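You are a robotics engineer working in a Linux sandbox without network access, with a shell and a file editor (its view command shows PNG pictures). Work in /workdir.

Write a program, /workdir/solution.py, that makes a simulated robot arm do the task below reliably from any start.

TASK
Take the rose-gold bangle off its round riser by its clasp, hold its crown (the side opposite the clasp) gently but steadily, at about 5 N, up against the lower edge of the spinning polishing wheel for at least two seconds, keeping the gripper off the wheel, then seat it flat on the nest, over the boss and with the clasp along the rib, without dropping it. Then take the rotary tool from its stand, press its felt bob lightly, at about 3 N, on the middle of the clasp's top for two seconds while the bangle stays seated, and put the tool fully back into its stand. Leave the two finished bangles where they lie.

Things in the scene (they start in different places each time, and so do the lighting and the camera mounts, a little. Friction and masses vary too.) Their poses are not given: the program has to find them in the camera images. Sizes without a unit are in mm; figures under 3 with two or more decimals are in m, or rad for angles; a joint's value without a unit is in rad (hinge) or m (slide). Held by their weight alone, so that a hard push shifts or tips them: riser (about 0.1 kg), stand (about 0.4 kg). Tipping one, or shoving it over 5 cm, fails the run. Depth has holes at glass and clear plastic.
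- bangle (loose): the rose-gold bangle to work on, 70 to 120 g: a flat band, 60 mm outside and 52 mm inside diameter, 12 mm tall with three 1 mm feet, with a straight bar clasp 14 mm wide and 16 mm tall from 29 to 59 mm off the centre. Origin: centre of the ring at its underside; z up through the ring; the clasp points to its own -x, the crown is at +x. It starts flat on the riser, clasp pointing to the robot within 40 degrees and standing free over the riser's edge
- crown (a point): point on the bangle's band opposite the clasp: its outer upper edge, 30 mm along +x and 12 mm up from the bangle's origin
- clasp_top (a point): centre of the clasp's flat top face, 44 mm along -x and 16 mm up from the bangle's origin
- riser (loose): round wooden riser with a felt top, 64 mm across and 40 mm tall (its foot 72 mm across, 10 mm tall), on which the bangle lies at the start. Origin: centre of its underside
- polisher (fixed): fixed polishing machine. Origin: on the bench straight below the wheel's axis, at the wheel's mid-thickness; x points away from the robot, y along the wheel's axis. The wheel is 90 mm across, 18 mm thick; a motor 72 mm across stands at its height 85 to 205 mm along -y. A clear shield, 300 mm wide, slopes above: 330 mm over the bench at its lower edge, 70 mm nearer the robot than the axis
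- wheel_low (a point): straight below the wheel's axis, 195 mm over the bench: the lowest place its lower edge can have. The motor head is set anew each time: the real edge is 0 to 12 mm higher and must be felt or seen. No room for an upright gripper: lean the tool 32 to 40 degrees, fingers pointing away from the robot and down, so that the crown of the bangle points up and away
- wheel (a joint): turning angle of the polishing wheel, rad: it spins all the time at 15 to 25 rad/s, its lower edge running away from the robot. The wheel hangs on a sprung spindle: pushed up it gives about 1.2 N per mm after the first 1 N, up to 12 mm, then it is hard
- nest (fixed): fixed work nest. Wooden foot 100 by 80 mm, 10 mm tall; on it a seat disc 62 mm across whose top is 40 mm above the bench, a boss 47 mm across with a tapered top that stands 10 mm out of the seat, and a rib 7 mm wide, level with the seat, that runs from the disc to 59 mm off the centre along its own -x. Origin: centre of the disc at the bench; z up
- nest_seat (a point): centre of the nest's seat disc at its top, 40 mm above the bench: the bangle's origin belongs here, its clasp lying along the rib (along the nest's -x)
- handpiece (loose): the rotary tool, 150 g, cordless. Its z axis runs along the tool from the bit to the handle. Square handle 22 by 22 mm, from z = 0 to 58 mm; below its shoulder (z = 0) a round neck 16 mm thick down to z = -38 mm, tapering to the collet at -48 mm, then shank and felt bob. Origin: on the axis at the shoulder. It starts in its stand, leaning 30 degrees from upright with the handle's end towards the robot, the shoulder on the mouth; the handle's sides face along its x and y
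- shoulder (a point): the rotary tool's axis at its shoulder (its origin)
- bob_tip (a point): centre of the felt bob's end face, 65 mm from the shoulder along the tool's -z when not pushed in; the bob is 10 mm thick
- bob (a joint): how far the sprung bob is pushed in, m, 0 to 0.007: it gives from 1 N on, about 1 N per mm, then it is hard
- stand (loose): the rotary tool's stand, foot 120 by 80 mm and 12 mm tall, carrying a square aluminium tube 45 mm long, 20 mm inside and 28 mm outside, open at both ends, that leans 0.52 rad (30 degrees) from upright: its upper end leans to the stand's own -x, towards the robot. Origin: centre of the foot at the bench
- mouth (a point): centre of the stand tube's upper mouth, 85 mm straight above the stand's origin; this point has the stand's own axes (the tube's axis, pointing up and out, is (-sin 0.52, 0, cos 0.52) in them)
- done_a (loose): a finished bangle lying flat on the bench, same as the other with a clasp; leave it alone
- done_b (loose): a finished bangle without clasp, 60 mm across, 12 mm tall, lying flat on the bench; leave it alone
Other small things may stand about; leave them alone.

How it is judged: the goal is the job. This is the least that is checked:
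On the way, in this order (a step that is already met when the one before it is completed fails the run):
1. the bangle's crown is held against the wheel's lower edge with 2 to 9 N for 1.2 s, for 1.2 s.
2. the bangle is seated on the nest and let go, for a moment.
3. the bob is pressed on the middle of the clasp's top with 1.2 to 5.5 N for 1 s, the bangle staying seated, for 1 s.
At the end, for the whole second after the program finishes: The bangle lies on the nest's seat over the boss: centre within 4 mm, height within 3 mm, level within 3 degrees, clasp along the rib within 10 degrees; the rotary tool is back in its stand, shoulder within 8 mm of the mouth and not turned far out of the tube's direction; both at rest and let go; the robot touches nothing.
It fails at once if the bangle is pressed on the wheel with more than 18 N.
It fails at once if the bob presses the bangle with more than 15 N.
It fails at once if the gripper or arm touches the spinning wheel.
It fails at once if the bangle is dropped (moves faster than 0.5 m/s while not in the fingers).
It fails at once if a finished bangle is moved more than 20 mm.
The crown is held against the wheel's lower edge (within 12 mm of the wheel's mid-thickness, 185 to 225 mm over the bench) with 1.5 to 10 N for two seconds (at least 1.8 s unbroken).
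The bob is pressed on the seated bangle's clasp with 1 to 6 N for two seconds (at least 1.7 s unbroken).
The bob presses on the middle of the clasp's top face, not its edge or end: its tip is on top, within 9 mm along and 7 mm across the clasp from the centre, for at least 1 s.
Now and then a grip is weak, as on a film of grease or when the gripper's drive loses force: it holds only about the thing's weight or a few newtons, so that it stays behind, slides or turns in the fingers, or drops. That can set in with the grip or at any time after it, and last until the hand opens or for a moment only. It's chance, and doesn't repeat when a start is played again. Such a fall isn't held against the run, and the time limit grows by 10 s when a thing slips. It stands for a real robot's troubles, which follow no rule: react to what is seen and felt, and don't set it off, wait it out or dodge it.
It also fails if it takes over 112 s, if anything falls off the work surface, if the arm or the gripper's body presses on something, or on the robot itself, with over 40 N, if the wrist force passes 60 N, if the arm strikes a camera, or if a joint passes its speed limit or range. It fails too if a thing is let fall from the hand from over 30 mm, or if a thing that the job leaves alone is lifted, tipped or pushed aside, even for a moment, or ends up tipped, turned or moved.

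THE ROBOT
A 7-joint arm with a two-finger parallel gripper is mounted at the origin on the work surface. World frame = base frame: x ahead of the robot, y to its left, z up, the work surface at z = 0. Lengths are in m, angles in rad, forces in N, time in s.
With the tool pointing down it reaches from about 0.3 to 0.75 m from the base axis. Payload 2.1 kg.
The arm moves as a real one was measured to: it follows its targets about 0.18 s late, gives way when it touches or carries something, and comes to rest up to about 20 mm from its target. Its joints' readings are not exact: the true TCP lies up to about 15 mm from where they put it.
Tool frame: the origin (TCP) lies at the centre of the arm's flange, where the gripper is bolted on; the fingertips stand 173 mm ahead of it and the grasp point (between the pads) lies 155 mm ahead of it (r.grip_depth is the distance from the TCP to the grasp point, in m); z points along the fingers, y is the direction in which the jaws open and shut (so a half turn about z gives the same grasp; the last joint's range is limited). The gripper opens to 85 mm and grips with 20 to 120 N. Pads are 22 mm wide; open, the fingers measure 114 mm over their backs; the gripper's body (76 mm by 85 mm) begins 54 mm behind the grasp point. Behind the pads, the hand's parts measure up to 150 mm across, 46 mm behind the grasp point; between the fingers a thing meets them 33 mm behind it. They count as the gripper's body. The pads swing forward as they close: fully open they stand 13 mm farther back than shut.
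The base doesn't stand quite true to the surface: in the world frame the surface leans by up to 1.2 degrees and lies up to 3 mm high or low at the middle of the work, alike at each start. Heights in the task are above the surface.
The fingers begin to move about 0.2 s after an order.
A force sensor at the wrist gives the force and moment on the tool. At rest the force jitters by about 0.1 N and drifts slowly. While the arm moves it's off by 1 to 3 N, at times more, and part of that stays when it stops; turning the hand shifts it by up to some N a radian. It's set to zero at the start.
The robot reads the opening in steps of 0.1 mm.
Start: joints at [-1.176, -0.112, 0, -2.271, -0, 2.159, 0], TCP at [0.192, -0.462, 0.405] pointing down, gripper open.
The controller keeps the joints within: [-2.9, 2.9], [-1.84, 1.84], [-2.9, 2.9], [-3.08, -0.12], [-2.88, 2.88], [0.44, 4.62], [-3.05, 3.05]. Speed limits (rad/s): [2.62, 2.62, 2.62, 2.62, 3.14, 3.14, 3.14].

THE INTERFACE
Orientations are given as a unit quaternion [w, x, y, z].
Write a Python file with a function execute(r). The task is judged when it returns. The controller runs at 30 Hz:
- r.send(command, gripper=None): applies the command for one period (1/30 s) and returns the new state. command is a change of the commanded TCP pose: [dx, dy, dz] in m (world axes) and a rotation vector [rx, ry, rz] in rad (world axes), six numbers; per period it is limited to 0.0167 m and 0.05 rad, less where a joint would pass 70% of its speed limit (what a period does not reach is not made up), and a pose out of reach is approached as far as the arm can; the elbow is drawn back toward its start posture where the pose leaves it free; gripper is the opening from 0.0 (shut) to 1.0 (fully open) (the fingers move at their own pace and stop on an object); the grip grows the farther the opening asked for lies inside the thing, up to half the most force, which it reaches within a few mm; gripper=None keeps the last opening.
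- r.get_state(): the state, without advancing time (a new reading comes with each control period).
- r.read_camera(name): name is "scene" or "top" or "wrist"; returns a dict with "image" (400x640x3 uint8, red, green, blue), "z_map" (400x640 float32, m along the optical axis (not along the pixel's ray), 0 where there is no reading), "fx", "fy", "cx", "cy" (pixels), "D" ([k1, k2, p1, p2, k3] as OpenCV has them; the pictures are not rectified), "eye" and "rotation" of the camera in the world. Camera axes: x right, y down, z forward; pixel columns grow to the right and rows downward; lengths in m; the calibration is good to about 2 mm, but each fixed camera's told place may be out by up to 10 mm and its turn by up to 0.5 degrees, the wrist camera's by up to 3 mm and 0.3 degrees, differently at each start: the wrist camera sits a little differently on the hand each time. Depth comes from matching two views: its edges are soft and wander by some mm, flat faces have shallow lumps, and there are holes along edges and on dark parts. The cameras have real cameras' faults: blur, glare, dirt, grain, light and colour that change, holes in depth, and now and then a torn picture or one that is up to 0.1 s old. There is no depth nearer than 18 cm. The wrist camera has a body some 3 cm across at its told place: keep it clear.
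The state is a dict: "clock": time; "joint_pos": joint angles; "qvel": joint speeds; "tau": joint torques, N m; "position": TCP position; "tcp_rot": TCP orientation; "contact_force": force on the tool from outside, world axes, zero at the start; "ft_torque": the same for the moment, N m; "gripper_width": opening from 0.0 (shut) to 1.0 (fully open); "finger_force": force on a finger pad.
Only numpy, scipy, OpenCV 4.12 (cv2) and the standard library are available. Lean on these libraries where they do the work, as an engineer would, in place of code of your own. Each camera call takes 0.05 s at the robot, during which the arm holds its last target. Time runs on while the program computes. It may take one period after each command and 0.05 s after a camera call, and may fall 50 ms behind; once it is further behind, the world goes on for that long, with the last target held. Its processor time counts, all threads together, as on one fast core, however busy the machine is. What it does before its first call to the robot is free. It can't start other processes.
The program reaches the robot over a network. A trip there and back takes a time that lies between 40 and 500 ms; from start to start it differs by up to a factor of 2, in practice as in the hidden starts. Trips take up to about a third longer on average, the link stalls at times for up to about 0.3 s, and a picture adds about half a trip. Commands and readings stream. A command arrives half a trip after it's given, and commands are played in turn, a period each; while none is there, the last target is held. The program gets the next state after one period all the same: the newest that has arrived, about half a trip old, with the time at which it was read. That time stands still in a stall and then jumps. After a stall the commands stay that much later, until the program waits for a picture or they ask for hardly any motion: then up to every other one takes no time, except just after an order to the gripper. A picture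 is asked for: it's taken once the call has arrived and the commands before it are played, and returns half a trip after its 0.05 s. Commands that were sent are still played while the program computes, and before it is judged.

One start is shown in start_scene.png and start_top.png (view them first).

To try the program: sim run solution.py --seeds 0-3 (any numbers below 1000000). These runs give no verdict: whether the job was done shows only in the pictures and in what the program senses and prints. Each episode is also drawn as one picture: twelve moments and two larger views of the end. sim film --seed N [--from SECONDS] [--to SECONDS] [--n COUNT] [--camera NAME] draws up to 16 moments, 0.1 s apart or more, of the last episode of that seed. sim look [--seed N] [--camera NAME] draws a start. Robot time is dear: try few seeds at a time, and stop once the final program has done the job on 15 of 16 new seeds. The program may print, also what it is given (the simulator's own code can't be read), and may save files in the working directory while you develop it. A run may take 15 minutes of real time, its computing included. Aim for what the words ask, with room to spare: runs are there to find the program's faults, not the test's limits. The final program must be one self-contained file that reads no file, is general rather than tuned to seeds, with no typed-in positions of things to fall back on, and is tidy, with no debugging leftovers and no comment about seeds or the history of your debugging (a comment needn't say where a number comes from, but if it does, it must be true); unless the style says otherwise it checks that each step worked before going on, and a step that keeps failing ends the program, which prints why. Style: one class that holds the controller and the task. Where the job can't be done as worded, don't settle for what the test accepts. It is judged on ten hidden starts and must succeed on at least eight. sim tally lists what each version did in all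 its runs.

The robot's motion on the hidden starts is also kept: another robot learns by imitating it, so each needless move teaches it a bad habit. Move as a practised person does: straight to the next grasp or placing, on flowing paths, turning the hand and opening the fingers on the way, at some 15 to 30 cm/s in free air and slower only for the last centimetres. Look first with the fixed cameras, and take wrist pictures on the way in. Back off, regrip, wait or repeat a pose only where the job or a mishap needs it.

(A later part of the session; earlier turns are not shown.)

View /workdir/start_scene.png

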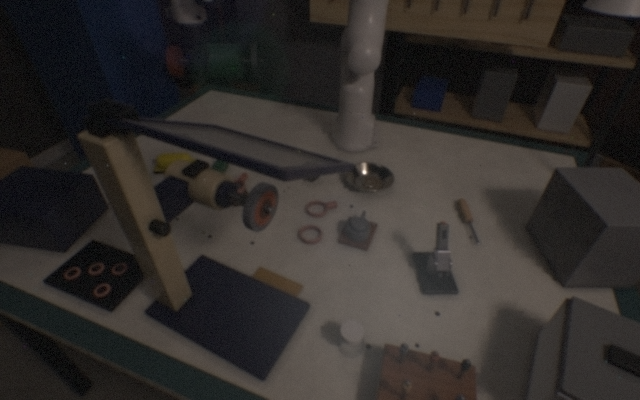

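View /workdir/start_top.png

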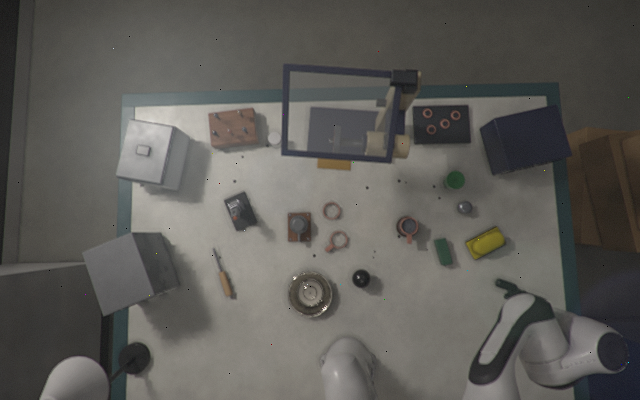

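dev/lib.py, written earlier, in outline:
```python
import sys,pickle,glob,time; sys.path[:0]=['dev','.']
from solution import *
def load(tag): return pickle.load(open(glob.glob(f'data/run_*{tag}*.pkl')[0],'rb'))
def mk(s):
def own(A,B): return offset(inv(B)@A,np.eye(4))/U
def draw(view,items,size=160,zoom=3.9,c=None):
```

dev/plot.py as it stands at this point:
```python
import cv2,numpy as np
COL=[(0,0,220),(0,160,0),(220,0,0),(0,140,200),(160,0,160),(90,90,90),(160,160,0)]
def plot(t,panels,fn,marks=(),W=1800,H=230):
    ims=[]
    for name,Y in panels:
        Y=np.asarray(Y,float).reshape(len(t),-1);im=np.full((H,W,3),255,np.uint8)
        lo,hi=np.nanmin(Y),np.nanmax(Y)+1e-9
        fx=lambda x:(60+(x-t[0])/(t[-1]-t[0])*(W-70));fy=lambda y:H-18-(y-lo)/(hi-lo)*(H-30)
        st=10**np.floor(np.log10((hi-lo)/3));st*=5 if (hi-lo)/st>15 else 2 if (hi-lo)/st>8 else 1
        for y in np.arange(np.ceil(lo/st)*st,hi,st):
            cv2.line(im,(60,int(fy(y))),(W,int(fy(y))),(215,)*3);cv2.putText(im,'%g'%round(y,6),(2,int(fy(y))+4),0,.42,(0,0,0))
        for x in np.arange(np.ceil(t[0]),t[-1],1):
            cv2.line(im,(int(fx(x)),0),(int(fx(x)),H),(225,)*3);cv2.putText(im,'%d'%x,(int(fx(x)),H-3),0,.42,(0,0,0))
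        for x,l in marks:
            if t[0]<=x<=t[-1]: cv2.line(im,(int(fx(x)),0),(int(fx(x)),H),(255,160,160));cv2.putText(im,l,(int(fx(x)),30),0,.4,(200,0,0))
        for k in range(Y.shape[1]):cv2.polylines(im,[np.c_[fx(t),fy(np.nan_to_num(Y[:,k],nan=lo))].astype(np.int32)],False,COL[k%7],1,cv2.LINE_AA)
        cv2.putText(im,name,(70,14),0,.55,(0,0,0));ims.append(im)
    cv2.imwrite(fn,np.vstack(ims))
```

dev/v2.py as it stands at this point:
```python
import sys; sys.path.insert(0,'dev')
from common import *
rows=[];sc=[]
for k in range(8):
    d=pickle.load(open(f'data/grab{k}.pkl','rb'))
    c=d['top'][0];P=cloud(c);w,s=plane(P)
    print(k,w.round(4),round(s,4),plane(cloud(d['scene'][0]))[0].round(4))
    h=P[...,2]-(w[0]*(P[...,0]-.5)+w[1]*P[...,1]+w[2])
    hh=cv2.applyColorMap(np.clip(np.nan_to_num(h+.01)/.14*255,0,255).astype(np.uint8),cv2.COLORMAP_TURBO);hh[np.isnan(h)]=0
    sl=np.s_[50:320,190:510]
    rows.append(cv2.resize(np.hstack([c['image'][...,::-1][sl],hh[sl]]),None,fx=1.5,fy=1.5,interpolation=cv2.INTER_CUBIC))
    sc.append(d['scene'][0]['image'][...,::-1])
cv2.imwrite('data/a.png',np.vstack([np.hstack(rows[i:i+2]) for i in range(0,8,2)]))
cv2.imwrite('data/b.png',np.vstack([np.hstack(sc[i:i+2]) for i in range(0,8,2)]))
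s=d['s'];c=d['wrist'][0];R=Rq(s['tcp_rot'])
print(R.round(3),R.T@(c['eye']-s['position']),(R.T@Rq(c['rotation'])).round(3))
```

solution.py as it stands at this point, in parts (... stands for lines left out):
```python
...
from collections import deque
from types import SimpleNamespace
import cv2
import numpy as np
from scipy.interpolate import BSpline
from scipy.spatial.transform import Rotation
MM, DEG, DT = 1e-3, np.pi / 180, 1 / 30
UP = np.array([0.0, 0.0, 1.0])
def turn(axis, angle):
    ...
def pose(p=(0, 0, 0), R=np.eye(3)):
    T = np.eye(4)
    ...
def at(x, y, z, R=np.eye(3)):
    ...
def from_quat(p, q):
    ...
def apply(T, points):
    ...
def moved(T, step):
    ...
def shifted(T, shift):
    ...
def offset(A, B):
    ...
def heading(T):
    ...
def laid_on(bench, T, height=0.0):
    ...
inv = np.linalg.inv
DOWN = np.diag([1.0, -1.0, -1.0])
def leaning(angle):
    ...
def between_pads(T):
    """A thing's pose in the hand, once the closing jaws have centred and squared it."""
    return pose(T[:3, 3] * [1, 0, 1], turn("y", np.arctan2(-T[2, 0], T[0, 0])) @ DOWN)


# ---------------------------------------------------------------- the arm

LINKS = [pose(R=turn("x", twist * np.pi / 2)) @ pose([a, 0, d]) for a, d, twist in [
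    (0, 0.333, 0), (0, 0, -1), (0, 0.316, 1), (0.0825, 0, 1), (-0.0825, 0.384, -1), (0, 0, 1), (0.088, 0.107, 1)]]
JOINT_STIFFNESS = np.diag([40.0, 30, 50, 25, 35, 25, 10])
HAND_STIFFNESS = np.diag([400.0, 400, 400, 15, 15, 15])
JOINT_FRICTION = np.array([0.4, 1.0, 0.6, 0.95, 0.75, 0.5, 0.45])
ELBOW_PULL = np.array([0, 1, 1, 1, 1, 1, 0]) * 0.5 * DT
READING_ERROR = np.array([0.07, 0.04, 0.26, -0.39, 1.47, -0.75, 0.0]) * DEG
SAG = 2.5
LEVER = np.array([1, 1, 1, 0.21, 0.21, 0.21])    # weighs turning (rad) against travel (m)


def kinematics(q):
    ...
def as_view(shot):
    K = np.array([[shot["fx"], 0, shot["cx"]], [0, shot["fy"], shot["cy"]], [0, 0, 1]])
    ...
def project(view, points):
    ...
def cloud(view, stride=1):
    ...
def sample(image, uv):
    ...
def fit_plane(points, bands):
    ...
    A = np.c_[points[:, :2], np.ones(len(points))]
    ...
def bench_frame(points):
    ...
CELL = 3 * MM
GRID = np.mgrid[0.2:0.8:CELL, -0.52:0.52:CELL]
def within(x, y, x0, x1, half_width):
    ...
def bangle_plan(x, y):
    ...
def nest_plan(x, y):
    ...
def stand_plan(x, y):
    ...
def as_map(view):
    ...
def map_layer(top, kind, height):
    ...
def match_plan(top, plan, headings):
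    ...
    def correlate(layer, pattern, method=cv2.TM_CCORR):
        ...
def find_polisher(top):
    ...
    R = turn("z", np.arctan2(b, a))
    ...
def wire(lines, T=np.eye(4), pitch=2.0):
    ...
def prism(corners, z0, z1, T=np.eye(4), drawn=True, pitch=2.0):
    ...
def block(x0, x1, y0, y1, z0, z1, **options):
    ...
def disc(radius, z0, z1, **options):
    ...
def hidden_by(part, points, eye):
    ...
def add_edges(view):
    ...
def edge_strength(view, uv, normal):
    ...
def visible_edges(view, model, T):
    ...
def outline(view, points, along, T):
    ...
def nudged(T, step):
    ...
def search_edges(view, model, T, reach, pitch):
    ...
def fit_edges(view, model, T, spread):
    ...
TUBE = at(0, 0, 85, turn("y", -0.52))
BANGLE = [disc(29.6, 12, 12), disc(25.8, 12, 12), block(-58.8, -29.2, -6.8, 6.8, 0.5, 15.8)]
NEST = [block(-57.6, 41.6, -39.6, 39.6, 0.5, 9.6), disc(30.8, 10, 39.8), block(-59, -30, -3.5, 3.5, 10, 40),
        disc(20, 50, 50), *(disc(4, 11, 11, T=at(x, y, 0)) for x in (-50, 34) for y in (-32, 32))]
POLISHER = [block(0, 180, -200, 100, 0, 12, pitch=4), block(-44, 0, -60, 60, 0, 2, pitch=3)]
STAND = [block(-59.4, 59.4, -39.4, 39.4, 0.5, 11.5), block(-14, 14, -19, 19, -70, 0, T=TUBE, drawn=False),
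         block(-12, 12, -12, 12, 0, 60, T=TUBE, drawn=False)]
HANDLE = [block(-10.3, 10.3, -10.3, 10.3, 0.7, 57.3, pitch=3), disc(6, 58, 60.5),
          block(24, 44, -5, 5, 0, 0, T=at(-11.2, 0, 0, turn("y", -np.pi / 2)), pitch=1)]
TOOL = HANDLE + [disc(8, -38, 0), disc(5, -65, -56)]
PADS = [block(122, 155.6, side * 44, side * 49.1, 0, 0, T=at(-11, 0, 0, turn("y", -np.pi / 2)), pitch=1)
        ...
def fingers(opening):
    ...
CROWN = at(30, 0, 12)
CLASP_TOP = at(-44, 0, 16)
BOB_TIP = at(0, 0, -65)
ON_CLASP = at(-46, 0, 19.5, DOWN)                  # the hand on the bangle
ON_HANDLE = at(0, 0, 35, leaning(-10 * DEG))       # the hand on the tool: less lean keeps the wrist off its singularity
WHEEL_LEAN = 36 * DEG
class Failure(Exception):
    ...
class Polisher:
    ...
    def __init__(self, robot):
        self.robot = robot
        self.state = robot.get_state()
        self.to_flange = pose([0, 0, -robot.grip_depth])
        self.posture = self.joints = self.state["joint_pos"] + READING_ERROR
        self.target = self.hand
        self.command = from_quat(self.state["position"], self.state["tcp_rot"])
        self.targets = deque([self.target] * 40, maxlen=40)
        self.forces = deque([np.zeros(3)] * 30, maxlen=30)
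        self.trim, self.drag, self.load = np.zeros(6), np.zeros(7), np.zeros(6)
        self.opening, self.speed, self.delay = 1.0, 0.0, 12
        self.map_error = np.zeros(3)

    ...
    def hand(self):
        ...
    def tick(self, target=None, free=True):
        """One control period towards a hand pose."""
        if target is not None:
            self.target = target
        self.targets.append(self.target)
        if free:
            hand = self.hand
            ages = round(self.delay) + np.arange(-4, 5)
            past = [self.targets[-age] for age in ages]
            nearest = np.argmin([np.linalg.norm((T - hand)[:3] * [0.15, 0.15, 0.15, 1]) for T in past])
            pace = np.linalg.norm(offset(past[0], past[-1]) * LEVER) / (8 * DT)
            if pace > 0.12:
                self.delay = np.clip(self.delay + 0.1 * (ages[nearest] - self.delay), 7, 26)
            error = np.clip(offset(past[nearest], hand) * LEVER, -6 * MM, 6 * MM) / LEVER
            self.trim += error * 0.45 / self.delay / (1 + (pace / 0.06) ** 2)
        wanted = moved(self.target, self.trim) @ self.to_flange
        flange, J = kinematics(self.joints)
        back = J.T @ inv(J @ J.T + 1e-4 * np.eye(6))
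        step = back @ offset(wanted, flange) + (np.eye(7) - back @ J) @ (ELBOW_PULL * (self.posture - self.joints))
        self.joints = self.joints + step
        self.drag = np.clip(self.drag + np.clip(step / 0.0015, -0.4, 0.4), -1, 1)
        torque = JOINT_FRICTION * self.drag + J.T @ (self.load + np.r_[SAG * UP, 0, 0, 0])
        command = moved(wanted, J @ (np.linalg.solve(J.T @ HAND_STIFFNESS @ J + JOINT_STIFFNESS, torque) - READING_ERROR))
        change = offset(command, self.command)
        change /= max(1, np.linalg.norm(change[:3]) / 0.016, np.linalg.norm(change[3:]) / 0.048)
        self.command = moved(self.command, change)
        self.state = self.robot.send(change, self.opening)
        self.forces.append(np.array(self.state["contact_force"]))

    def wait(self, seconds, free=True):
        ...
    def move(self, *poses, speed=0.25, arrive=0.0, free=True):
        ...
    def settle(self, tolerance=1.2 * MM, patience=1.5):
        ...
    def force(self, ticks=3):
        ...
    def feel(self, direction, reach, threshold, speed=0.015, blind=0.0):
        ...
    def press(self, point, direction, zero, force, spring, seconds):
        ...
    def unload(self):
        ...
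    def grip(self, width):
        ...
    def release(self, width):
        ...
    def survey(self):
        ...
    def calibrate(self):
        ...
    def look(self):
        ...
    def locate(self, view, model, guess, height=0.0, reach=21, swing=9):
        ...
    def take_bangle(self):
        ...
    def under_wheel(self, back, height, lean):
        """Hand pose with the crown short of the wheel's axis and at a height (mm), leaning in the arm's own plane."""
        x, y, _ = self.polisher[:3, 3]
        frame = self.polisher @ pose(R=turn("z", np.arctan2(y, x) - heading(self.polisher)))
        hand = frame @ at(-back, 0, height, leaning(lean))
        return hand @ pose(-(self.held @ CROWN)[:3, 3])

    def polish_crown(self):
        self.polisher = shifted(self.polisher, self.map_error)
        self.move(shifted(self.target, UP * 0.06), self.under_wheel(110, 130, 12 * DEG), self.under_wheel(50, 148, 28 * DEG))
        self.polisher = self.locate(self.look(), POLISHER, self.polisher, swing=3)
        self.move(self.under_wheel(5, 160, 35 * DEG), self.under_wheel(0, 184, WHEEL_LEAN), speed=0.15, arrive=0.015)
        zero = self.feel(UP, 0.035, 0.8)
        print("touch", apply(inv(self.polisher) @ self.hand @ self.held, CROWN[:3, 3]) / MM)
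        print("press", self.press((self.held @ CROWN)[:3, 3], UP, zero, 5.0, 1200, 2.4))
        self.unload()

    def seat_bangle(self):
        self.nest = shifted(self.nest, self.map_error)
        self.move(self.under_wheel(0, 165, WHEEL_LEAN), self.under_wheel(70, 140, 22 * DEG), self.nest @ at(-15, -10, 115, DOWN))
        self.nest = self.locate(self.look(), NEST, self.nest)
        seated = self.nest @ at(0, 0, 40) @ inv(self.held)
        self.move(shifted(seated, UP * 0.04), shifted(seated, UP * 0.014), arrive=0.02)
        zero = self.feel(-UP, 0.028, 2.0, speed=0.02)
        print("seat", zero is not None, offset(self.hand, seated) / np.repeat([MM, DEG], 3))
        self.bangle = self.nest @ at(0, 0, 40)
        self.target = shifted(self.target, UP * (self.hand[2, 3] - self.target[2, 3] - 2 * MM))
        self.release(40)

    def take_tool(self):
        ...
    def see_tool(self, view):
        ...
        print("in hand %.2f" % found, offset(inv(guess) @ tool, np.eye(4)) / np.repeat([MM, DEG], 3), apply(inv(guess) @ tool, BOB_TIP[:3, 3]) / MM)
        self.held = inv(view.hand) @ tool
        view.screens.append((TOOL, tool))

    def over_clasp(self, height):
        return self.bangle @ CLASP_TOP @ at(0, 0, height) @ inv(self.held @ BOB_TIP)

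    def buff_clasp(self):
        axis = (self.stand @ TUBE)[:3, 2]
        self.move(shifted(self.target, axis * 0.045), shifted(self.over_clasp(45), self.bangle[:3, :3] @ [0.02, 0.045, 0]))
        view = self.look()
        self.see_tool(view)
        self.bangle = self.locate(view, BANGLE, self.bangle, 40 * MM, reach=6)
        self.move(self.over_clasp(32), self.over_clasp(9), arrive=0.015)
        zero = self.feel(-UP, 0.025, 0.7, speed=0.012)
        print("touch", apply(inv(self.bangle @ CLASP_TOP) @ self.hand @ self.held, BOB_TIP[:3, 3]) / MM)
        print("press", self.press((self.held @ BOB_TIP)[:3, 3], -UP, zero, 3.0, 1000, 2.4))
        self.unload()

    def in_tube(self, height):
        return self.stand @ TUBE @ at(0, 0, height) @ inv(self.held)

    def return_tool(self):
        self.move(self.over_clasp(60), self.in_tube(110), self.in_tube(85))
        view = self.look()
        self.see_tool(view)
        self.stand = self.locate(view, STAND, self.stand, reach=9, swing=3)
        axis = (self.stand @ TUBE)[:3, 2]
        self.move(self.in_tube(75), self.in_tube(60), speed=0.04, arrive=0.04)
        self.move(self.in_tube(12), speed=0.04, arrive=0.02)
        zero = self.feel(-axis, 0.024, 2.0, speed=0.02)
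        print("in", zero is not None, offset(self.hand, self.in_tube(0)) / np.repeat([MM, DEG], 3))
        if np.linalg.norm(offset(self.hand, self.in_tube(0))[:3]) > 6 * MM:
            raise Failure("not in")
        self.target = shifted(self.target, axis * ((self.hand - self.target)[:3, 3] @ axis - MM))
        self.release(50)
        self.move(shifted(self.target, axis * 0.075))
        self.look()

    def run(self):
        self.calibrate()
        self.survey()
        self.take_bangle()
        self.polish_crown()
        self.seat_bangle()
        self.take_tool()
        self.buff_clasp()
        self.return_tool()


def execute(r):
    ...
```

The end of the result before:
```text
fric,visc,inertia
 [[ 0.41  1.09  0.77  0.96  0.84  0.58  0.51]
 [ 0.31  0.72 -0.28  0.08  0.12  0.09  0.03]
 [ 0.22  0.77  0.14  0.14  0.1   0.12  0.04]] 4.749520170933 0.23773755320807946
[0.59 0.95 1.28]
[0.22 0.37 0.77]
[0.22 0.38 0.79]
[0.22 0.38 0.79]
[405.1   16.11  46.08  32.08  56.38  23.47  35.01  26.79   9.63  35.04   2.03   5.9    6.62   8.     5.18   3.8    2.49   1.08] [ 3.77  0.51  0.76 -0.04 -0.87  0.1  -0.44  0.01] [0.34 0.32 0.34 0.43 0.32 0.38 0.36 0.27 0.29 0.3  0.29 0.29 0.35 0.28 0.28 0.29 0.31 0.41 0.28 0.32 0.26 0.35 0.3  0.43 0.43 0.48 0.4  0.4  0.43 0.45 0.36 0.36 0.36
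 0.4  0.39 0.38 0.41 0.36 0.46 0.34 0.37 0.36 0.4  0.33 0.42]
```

```bash
cd /workdir; python3 - <<'E'
s=open('solution.py').read()
a=s.index("JOINT_STIFFNESS =");b=s.index("ELBOW_PULL")
s=s[:a]+'''# The servo's spring, damper and mass, each as a part at the joints and a part at the flange; fitted to logged moves.
STIFFNESS = np.diag([43.0, 31, 53, 24, 35, 26, 10]), np.diag([400.0, 400, 400, 16, 16, 16])
DAMPING = np.diag([5.0, 7, 6.5, 5, 3.6, 2.4, 1]), np.diag([35.0, 35, 35, 2, 2, 2])
INERTIA = np.diag([0.2, 0.7, 0.15, 0.15, 0.1, 0.1, 0.04]), np.diag([4.7, 4.7, 4.7, 0, 0, 0])
JOINT_FRICTION = np.array([0.4, 1.05, 0.7, 0.95, 0.8, 0.55, 0.48])
'''+s[b:]
s=s.replace("SAG = 2.5\n","SAG = 3.0\nTUNE = dict(d=1.0, m=0.8, f=1.0, band=0.0015, gain=0.45, pace=0.06, lp=0.5, slew=0.4)\n")
a=s.index("        self.drag = np.clip");b=s.index("        change = offset(command")
s=s[:a]+'''        self.drag = np.clip(self.drag + np.clip(step / TUNE['band'], -TUNE['slew'], TUNE['slew']), -1, 1)
        gain = TUNE['lp'] * (step / DT - self.rates)
        self.rates = self.rates + gain
        K, D, M = (joints + J.T @ flange @ J for joints, flange in (STIFFNESS, DAMPING, INERTIA))
        torque = TUNE['f'] * JOINT_FRICTION * self.drag + TUNE['d'] * D @ self.rates + TUNE['m'] * M @ gain / DT + J.T @ (self.load + np.r_[SAG * UP, 0, 0, 0])
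        command = moved(wanted, J @ (np.linalg.solve(K, torque) - READING_ERROR))
'''+s[b:]
s=s.replace("self.opening, self.speed,","self.rates = np.zeros(7)\n        self.opening, self.speed,").replace("error * 0.45 / self.delay / (1 + (pace / 0.06) ** 2)","error * TUNE['gain'] / self.delay / (1 + (pace / TUNE['pace']) ** 2)")
open('solution.py','w').write(s)
E
cat > dev/fake.py <<'E'
from lib import *
import solution as S
Q0=np.array([-1.176,-.112,0,-2.271,0,2.159,0])
class Fake:
    grip_depth=.1547
    def __init__(s,delay=11):
        s.q=Q0.copy();s.v=np.zeros(7);s.qc=Q0.copy();s.C=kinematics(Q0)[0];s.t=0;s.m=0;s.hist=deque([s.st()]*delay,maxlen=delay);s.f=np.zeros(7)
    def st(s):
        F=kinematics(s.q)[0];return dict(clock=s.t,joint_pos=s.q.copy(),qvel=s.v.copy(),position=F[:3,3],tcp_rot=Rotation.from_matrix(F[:3,:3]).as_quat(scalar_first=True),contact_force=np.zeros(3),ft_torque=np.zeros(3),gripper_width=1,finger_force=0)
    def get_state(s):return s.hist[0]
    def send(s,c,g=None):
        s.C=moved(s.C,c)
        for it in range(2):
            F,J=kinematics(s.qc);B=J.T@inv(J@J.T+1e-4*np.eye(6));s.qc=s.qc+B@offset(s.C,F)+(it==0)*(np.eye(7)-B@J)@(ELBOW_PULL*(Q0-s.qc))
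        J=kinematics(s.q)[1];K=J.T*np.repeat([405,16.1],3)@J+np.diag([46,32,56,23.5,35,26.8,9.6]);D=J.T*np.repeat([35,2],3)@J+np.diag([5.9,7.3,7.7,5.2,3.9,2.6,1.1]);M=4.75*J[:3].T@J[:3]+np.diag([.22,.77,.14,.14,.1,.12,.04])
        fr=np.array([.41,1.09,.77,.96,.84,.58,.51]);h=DT/4;A=inv(M+h*D)
        for k in range(4):
            v=A@(M@s.v+h*(K@(s.qc-s.q)-J[2]*(3.77+s.m)-np.array([0,.76,0,-.87,.1,-.44,0])))+A@s.f
            for it in range(6):
                for j in range(7):
                    n=min(max(s.f[j]-v[j]/A[j,j],-fr[j]*h),fr[j]*h);v=v+A[:,j]*(n-s.f[j]);s.f[j]=n
            s.v=v;s.q=s.q+h*v
        s.t+=DT;s.hist.append(s.st());return s.hist[0]
def trial(tune,tags=('b_4925','b_4916'),show=False):
    S.TUNE.update(tune);out={}
    for tag in tags:
        L=load(tag)['log'];r=Fake();j=Polisher(r);E=[];hist=[]
        for i,l in enumerate(L):
            w=l['where']
            if w[-1]=='press':continue
            if i and L[i-1]['where'][-2:]==['look','wait'] and w!=L[i-1]['where']:
                for k in range(12):r.send(np.zeros(6))
            r.m={'polish_crown':.9,'seat_bangle':.9,'buff_clasp':1.5,'return_tool':1.5}.get(w[0],0)
            if hasattr(S,'PAY'):j.weight=r.m and 1.2
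            j.tick(l['target'],free=w[-1] not in('grip','release'));hist.append(l['target']);h=H(r.st())
            e=min((offset(h,T)[:3]*1e3 for T in hist[-9:]),key=np.linalg.norm);E.append(e)
            last=i+1==len(L) or L[i+1]['where']!=w
            if w[-1] in('feel','grip'):out.setdefault(w[0][:6]+w[-1],[]).append(np.linalg.norm(e))
            if last and w[-2:]==['look','wait']:out.setdefault('vlook',[]).append(np.linalg.norm(kinematics(r.q)[1][:3]@r.v)*1e3)
        out.setdefault('all',[]).extend(np.linalg.norm(E,axis=1))
    print(tune,' '.join('%s %.1f'%(k,np.sqrt(np.mean(np.square(v)))) for k,v in out.items()))
    if show:
        from plot import plot;plot(np.arange(len(E))/30,[('e',np.clip(E,-6,6))],'data/a.png',H=400)
if __name__=='__main__':
    base=dict(S.TUNE)
    from multiprocessing import Pool
    with Pool(4) as p:p.map(trial,[dict(base,**t) for t in(dict(d=0,m=0),dict(m=0),{},dict(lp=.8),dict(lp=.8,m=.4),dict(f=.85),dict(band=.0005),dict(band=.004),dict(gain=.25),dict(pace=.15),dict(gain=.25,pace=.15,lp=.8),dict(slew=1,lp=.8))])
E
OMP_NUM_THREADS=1 python3 dev/fake.py
```

```text
{'d': 1.0, 'm': 0, 'f': 1.0, 'band': 0.0015, 'gain': 0.45, 'pace': 0.06, 'lp': 0.5, 'slew': 0.4} vlook 23.1 take_bgrip 1.9 polishfeel 3.9 seat_bfeel 4.9 take_tgrip 1.6 buff_cfeel 8.7 returnfeel 0.8 all 6.6
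{'d': 1.0, 'm': 0.4, 'f': 1.0, 'band': 0.0015, 'gain': 0.45, 'pace': 0.06, 'lp': 0.8, 'slew': 0.4} vlook 12.8 take_bgrip 1.8 polishfeel 2.8 seat_bfeel 3.0 take_tgrip 1.4 buff_cfeel 6.2 returnfeel 1.1 all 5.0
{'d': 1.0, 'm': 0.8, 'f': 1.0, 'band': 0.0015, 'gain': 0.25, 'pace': 0.06, 'lp': 0.5, 'slew': 0.4} vlook 10.9 take_bgrip 2.2 polishfeel 2.6 seat_bfeel 2.8 take_tgrip 1.7 buff_cfeel 6.5 returnfeel 1.1 all 4.7
{'d': 1.0, 'm': 0.8, 'f': 1.0, 'band': 0.0015, 'gain': 0.45, 'pace': 0.06, 'lp': 0.5, 'slew': 0.4} vlook 10.7 take_bgrip 1.7 polishfeel 2.6 seat_bfeel 2.7 take_tgrip 1.2 buff_cfeel 5.8 returnfeel 1.1 all 4.8
{'d': 1.0, 'm': 0.8, 'f': 1.0, 'band': 0.0005, 'gain': 0.45, 'pace': 0.06, 'lp': 0.5, 'slew': 0.4} vlook 10.4 take_bgrip 1.5 polishfeel 2.0 seat_bfeel 2.6 take_tgrip 1.0 buff_cfeel 5.6 returnfeel 1.1 all 4.6
{'d': 1.0, 'm': 0.8, 'f': 1.0, 'band': 0.0015, 'gain': 0.45, 'pace': 0.15, 'lp': 0.5, 'slew': 0.4} vlook 11.3 take_bgrip 0.6 polishfeel 2.6 seat_bfeel 2.7 take_tgrip 1.1 buff_cfeel 5.3 returnfeel 1.2 all 4.8
{'d': 1.0, 'm': 0.8, 'f': 1.0, 'band': 0.0015, 'gain': 0.45, 'pace': 0.06, 'lp': 0.8, 'slew': 0.4} vlook 7.6 take_bgrip 1.6 polishfeel 2.2 seat_bfeel 2.0 take_tgrip 1.4 buff_cfeel 4.8 returnfeel 1.3 all 4.2
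{'d': 1.0, 'm': 0.8, 'f': 0.85, 'band': 0.0015, 'gain': 0.45, 'pace': 0.06, 'lp': 0.5, 'slew': 0.4} vlook 9.5 take_bgrip 1.8 polishfeel 2.0 seat_bfeel 2.6 take_tgrip 1.6 buff_cfeel 5.2 returnfeel 0.6 all 4.5
{'d': 1.0, 'm': 0.8, 'f': 1.0, 'band': 0.0015, 'gain': 0.45, 'pace': 0.06, 'lp': 0.8, 'slew': 1} vlook 6.7 take_bgrip 1.8 polishfeel 2.0 seat_bfeel 1.8 take_tgrip 1.2 buff_cfeel 4.6 returnfeel 1.2 all 3.8
{'d': 0, 'm': 0, 'f': 1.0, 'band': 0.0015, 'gain': 0.45, 'pace': 0.06, 'lp': 0.5, 'slew': 0.4} vlook 11.2 take_bgrip 2.3 polishfeel 1.1 seat_bfeel 2.4 take_tgrip 2.2 buff_cfeel 2.9 returnfeel 0.5 all 4.0
{'d': 1.0, 'm': 0.8, 'f': 1.0, 'band': 0.004, 'gain': 0.45, 'pace': 0.06, 'lp': 0.5, 'slew': 0.4} vlook 10.1 take_bgrip 2.2 polishfeel 3.5 seat_bfeel 3.0 take_tgrip 2.1 buff_cfeel 6.6 returnfeel 1.3 all 5.0
{'d': 1.0, 'm': 0.8, 'f': 1.0, 'band': 0.0015, 'gain': 0.25, 'pace': 0.15, 'lp': 0.8, 'slew': 0.4} vlook 8.1 take_bgrip 0.9 polishfeel 2.0 seat_bfeel 1.9 take_tgrip 1.2 buff_cfeel 4.8 returnfeel 1.5 all 4.1
```

```bash
cd /workdir; python3 - <<'E'
s=open('dev/fake.py').read()
s=s.replace("E.append(e)","E.append(e);X.append(np.r_[j.trim*LEVER*1e3,j.delay]);Y.append(np.linalg.norm(offset(hist[-1],hist[max(0,len(hist)-2)])*LEVER)*30)").replace("E=[];","E=[];X=[];Y=[];")
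s=s.replace("[('e',np.clip(E,-6,6))]","[('e',np.clip(E,-12,12)),('trim',X),('v',Y)]")
open('dev/fake.py','w').write(s)
E
cd /workdir; OMP_NUM_THREADS=1 PYTHONPATH=dev python3 -c "
from fake import *
trial(dict(lp=.8,slew=1),('b_4925',),True)"
```

View /workdir/data/a.png

```text
Traceback (most recent call last):
  File "<string>", line 2, in <module>
    from fake import *
  File "/workdir/dev/fake.py", line 1, in <module>
    from lib import *
  File "/workdir/dev/lib.py", line 2, in <module>
    from solution import *
  File "/workdir/solution.py", line 5, in <module>
    import cv2
ModuleNotFoundError: No module named 'cv2'
```

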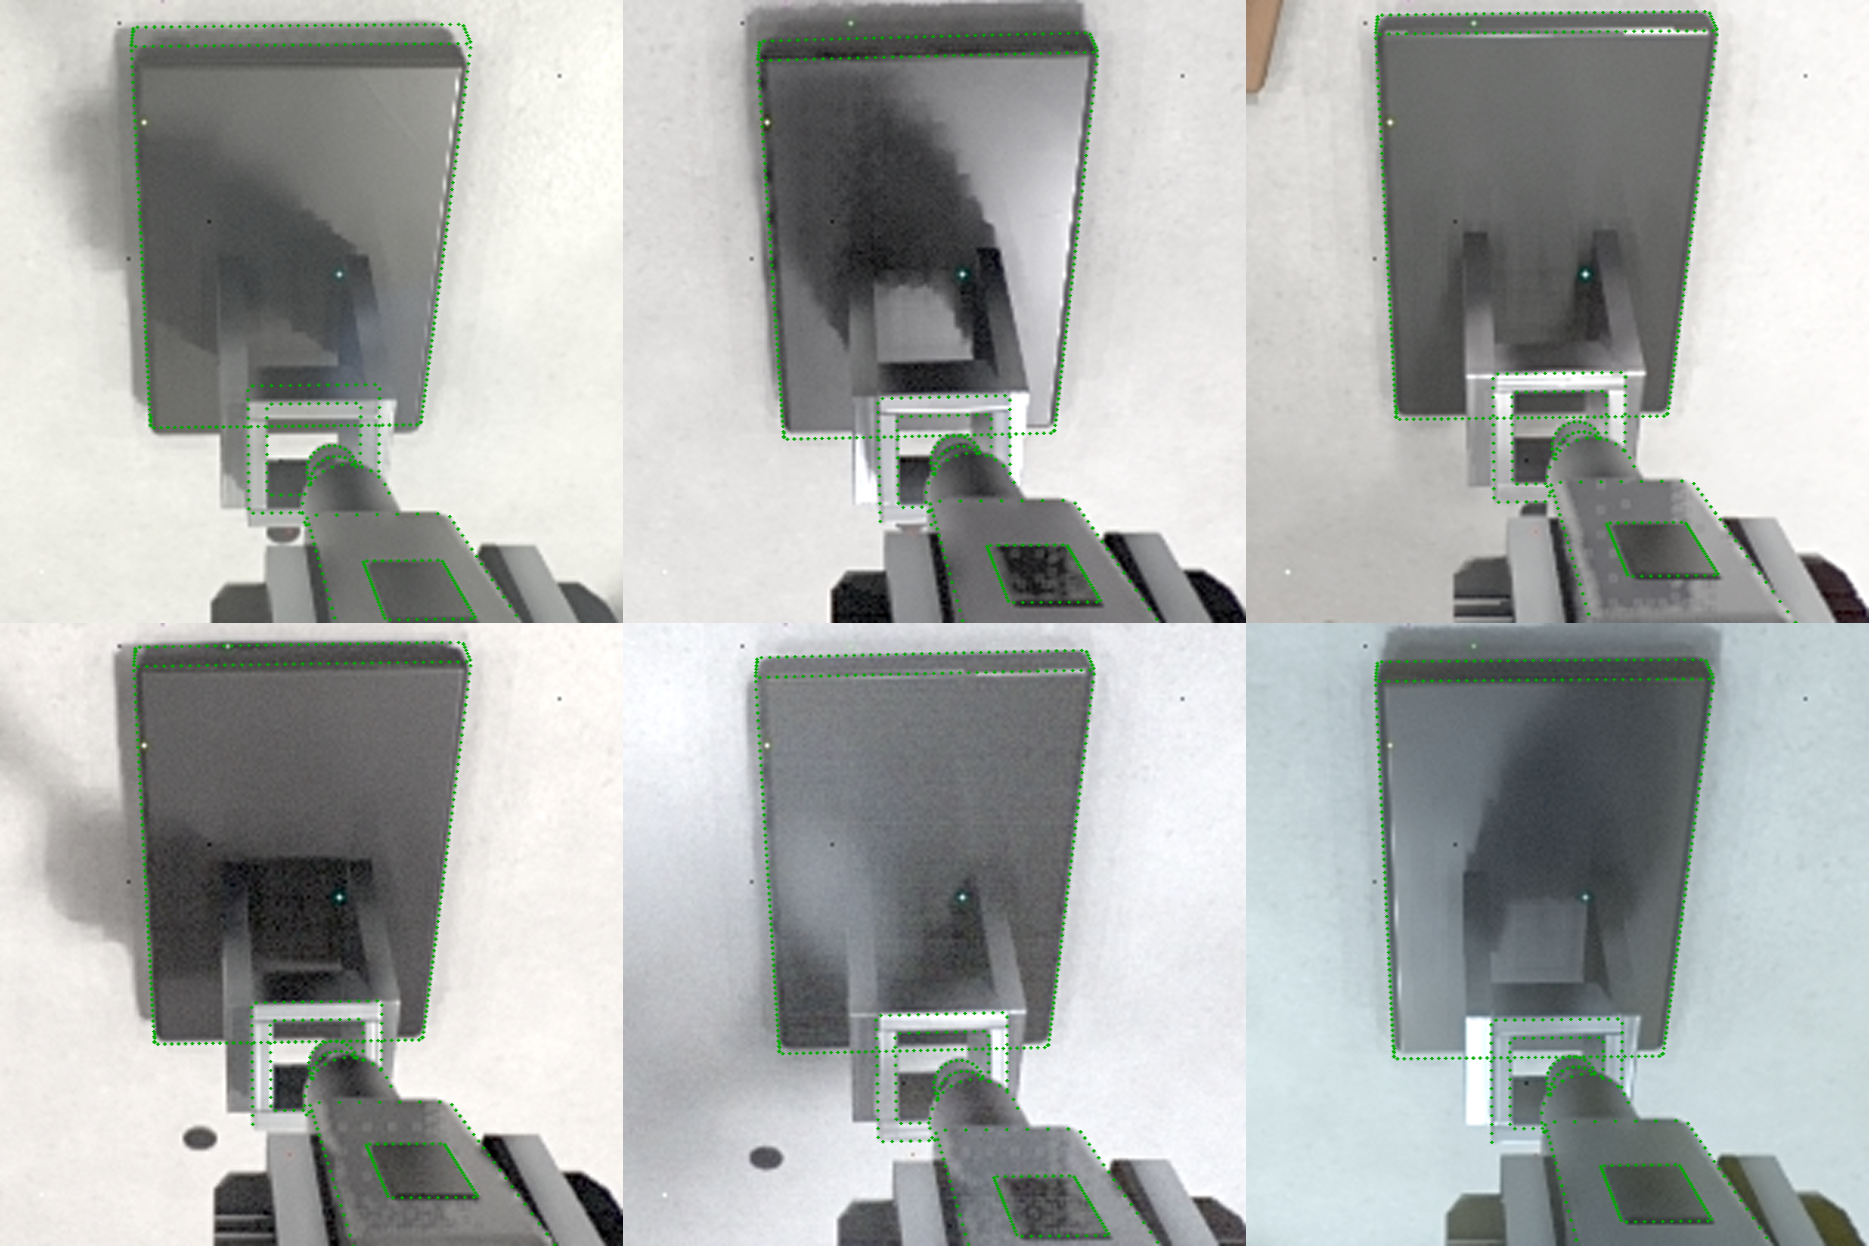

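```bash
cd /workdir; OMP_NUM_THREADS=1 python3 -c "
import sys;sys.path.insert(0,'dev')
from fake import *
trial(dict(lp=.8,slew=1),('b_4925',),True)"
```

View /workdir/data/a.png

```text
{'lp': 0.8, 'slew': 1} vlook 7.3 take_bgrip 1.9 polishfeel 2.1 seat_bfeel 1.9 take_tgrip 0.9 buff_cfeel 4.0 returnfeel 1.0 all 3.8
```

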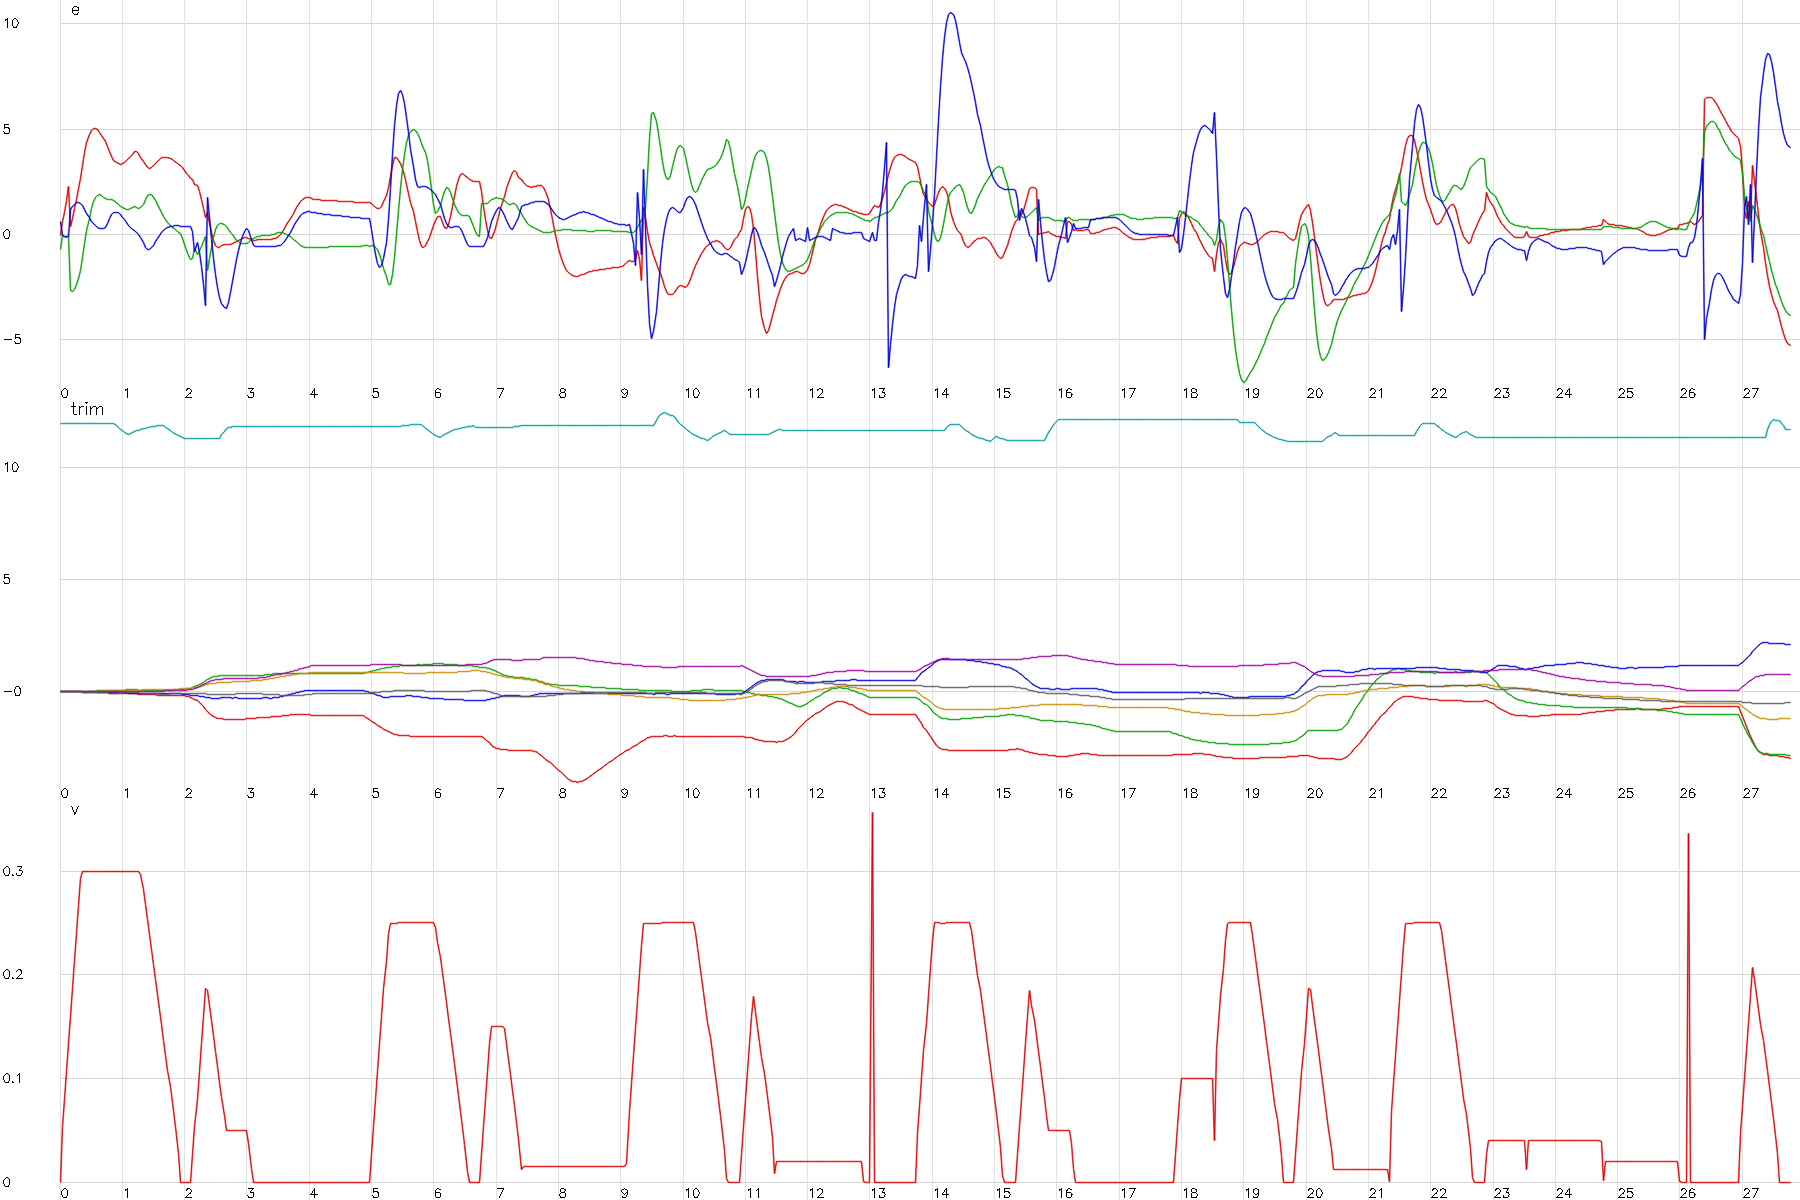

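```bash
cd /workdir; python3 - <<'E'
s=open('solution.py').read()
a=s.index("        flange, J = kinematics(self.joints)");b=s.index("        change = offset(command")
s=s[:a]+'''        q = self.joints[-1]
        flange, J = kinematics(q)
        back = J.T @ inv(J @ J.T + 1e-4 * np.eye(6))
        self.joints.append(q + back @ offset(wanted, flange) + (np.eye(7) - back @ J) @ (ELBOW_PULL * (self.posture - q)))
        q = self.joints
        rate, gain = (q[3] - q[1]) / (2 * DT), (q[4] - 2 * q[2] + q[0]) / (2 * DT) ** 2
        self.drag = np.clip(self.drag + np.clip((q[3] - q[2]) / TUNE['band'], -TUNE['slew'], TUNE['slew']), -1, 1)
        K, D, M = (joints + J.T @ flange @ J for joints, flange in (STIFFNESS, DAMPING, INERTIA))
        torque = TUNE['f'] * JOINT_FRICTION * self.drag + TUNE['d'] * D @ rate + TUNE['m'] * M @ gain + J.T @ (self.load + np.r_[SAG * UP, 0, 0, 0]) + TUNE['b'] * np.array([0, .76, 0, -.87, .1, -.44, 0])
        command = kinematics(q[2] + np.linalg.solve(K, torque) - READING_ERROR)[0]
'''+s[b:]
s=s.replace('self.posture = self.joints = self.state["joint_pos"] + READING_ERROR','self.posture = self.state["joint_pos"] + READING_ERROR\n        self.joints = deque([self.posture] * 5, maxlen=5)')
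s=s.replace("SAG = 3.0\nTUNE = dict(d=1.0, m=0.8, f=1.0, band=0.0015, gain=0.45, pace=0.06, lp=0.5, slew=0.4)","SAG = 4.2\nTUNE = dict(d=1.0, m=0.9, f=1.0, band=0.001, gain=0.4, pace=0.1, slew=0.7, b=1)")
open('solution.py','w').write(s)
s=open('dev/fake.py').read()
s=s[:s.index("    with Pool")]+"    with Pool(4) as p:p.map(trial,[dict(base,**t) for t in(dict(d=0,m=0),dict(m=0),{},dict(b=0),dict(m=.5),dict(f=.88),dict(f=1.1),dict(band=.0004),dict(band=.003),dict(gain=.2),dict(pace=.2),dict(slew=2))])\n    trial(base,('b_4925',),True)\n"
s=s.replace("            if w[-1]=='press':continue\n","            if w[-1]=='press':continue\n            if w[-1]=='release':l=dict(l,target=j.target)\n")
s=s.replace("e=min((offset(h,T)[:3]*1e3 for T in hist[-9:]),key=np.linalg.norm)","P=np.array(hist[-10:])[:,:3,3];P=np.array([np.interp(np.linspace(0,len(P)-1,60),np.arange(len(P)),c) for c in P.T]).T;e=min((h[:3,3]-P)*1e3,key=np.linalg.norm)")
open('dev/fake.py','w').write(s)
E
OMP_NUM_THREADS=1 python3 dev/fake.py
```

View /workdir/data/a.png

```text
{'d': 0, 'm': 0, 'f': 1.0, 'band': 0.001, 'gain': 0.4, 'pace': 0.1, 'slew': 0.7, 'b': 1} vlook 19.9 take_bgrip 1.3 polishfeel 1.0 seat_bfeel 2.4 take_tgrip 1.6 buff_cfeel 2.5 returnfeel 0.5 all 3.1
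{'d': 1.0, 'm': 0.9, 'f': 0.88, 'band': 0.001, 'gain': 0.4, 'pace': 0.1, 'slew': 0.7, 'b': 1} vlook 4.2 take_bgrip 0.8 polishfeel 0.6 seat_bfeel 1.0 take_tgrip 1.2 buff_cfeel 1.2 returnfeel 0.2 all 1.6
{'d': 1.0, 'm': 0.9, 'f': 1.0, 'band': 0.001, 'gain': 0.2, 'pace': 0.1, 'slew': 0.7, 'b': 1} vlook 4.4 take_bgrip 0.5 polishfeel 0.5 seat_bfeel 1.2 take_tgrip 1.0 buff_cfeel 1.6 returnfeel 0.6 all 1.4
{'d': 1.0, 'm': 0.9, 'f': 1.0, 'band': 0.001, 'gain': 0.4, 'pace': 0.1, 'slew': 0.7, 'b': 1} vlook 4.5 take_bgrip 0.9 polishfeel 0.5 seat_bfeel 1.0 take_tgrip 0.8 buff_cfeel 1.5 returnfeel 0.4 all 1.4
{'d': 1.0, 'm': 0.9, 'f': 1.1, 'band': 0.001, 'gain': 0.4, 'pace': 0.1, 'slew': 0.7, 'b': 1} vlook 4.7 take_bgrip 1.2 polishfeel 1.2 seat_bfeel 1.1 take_tgrip 0.7 buff_cfeel 1.9 returnfeel 0.6 all 1.5
{'d': 1.0, 'm': 0.9, 'f': 1.0, 'band': 0.001, 'gain': 0.4, 'pace': 0.2, 'slew': 0.7, 'b': 1} vlook 4.7 take_bgrip 0.8 polishfeel 0.6 seat_bfeel 1.0 take_tgrip 0.6 buff_cfeel 1.2 returnfeel 0.4 all 1.4
{'d': 1.0, 'm': 0, 'f': 1.0, 'band': 0.001, 'gain': 0.4, 'pace': 0.1, 'slew': 0.7, 'b': 1} vlook 13.9 take_bgrip 1.8 polishfeel 2.1 seat_bfeel 3.5 take_tgrip 1.9 buff_cfeel 5.9 returnfeel 0.5 all 3.9
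{'d': 1.0, 'm': 0.9, 'f': 1.0, 'band': 0.0004, 'gain': 0.4, 'pace': 0.1, 'slew': 0.7, 'b': 1} vlook 4.5 take_bgrip 0.4 polishfeel 0.4 seat_bfeel 0.8 take_tgrip 0.8 buff_cfeel 1.5 returnfeel 0.6 all 1.4
{'d': 1.0, 'm': 0.9, 'f': 1.0, 'band': 0.001, 'gain': 0.4, 'pace': 0.1, 'slew': 2, 'b': 1} vlook 4.1 take_bgrip 0.9 polishfeel 0.4 seat_bfeel 0.9 take_tgrip 0.8 buff_cfeel 1.5 returnfeel 0.4 all 1.3
{'d': 1.0, 'm': 0.9, 'f': 1.0, 'band': 0.001, 'gain': 0.4, 'pace': 0.1, 'slew': 0.7, 'b': 0} vlook 4.7 take_bgrip 0.9 polishfeel 0.8 seat_bfeel 0.9 take_tgrip 0.9 buff_cfeel 2.0 returnfeel 0.5 all 1.9
{'d': 1.0, 'm': 0.5, 'f': 1.0, 'band': 0.001, 'gain': 0.4, 'pace': 0.1, 'slew': 0.7, 'b': 1} vlook 7.1 take_bgrip 1.0 polishfeel 1.1 seat_bfeel 2.0 take_tgrip 1.3 buff_cfeel 3.4 returnfeel 0.4 all 2.3
{'d': 1.0, 'm': 0.9, 'f': 1.0, 'band': 0.003, 'gain': 0.4, 'pace': 0.1, 'slew': 0.7, 'b': 1} vlook 4.7 take_bgrip 0.9 polishfeel 1.1 seat_bfeel 1.3 take_tgrip 1.2 buff_cfeel 1.8 returnfeel 0.3 all 1.6
{'d': 1.0, 'm': 0.9, 'f': 1.0, 'band': 0.001, 'gain': 0.4, 'pace': 0.1, 'slew': 0.7, 'b': 1} vlook 4.7 take_bgrip 0.9 polishfeel 0.5 seat_bfeel 1.0 take_tgrip 0.8 buff_cfeel 1.4 returnfeel 0.4 all 1.4
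```

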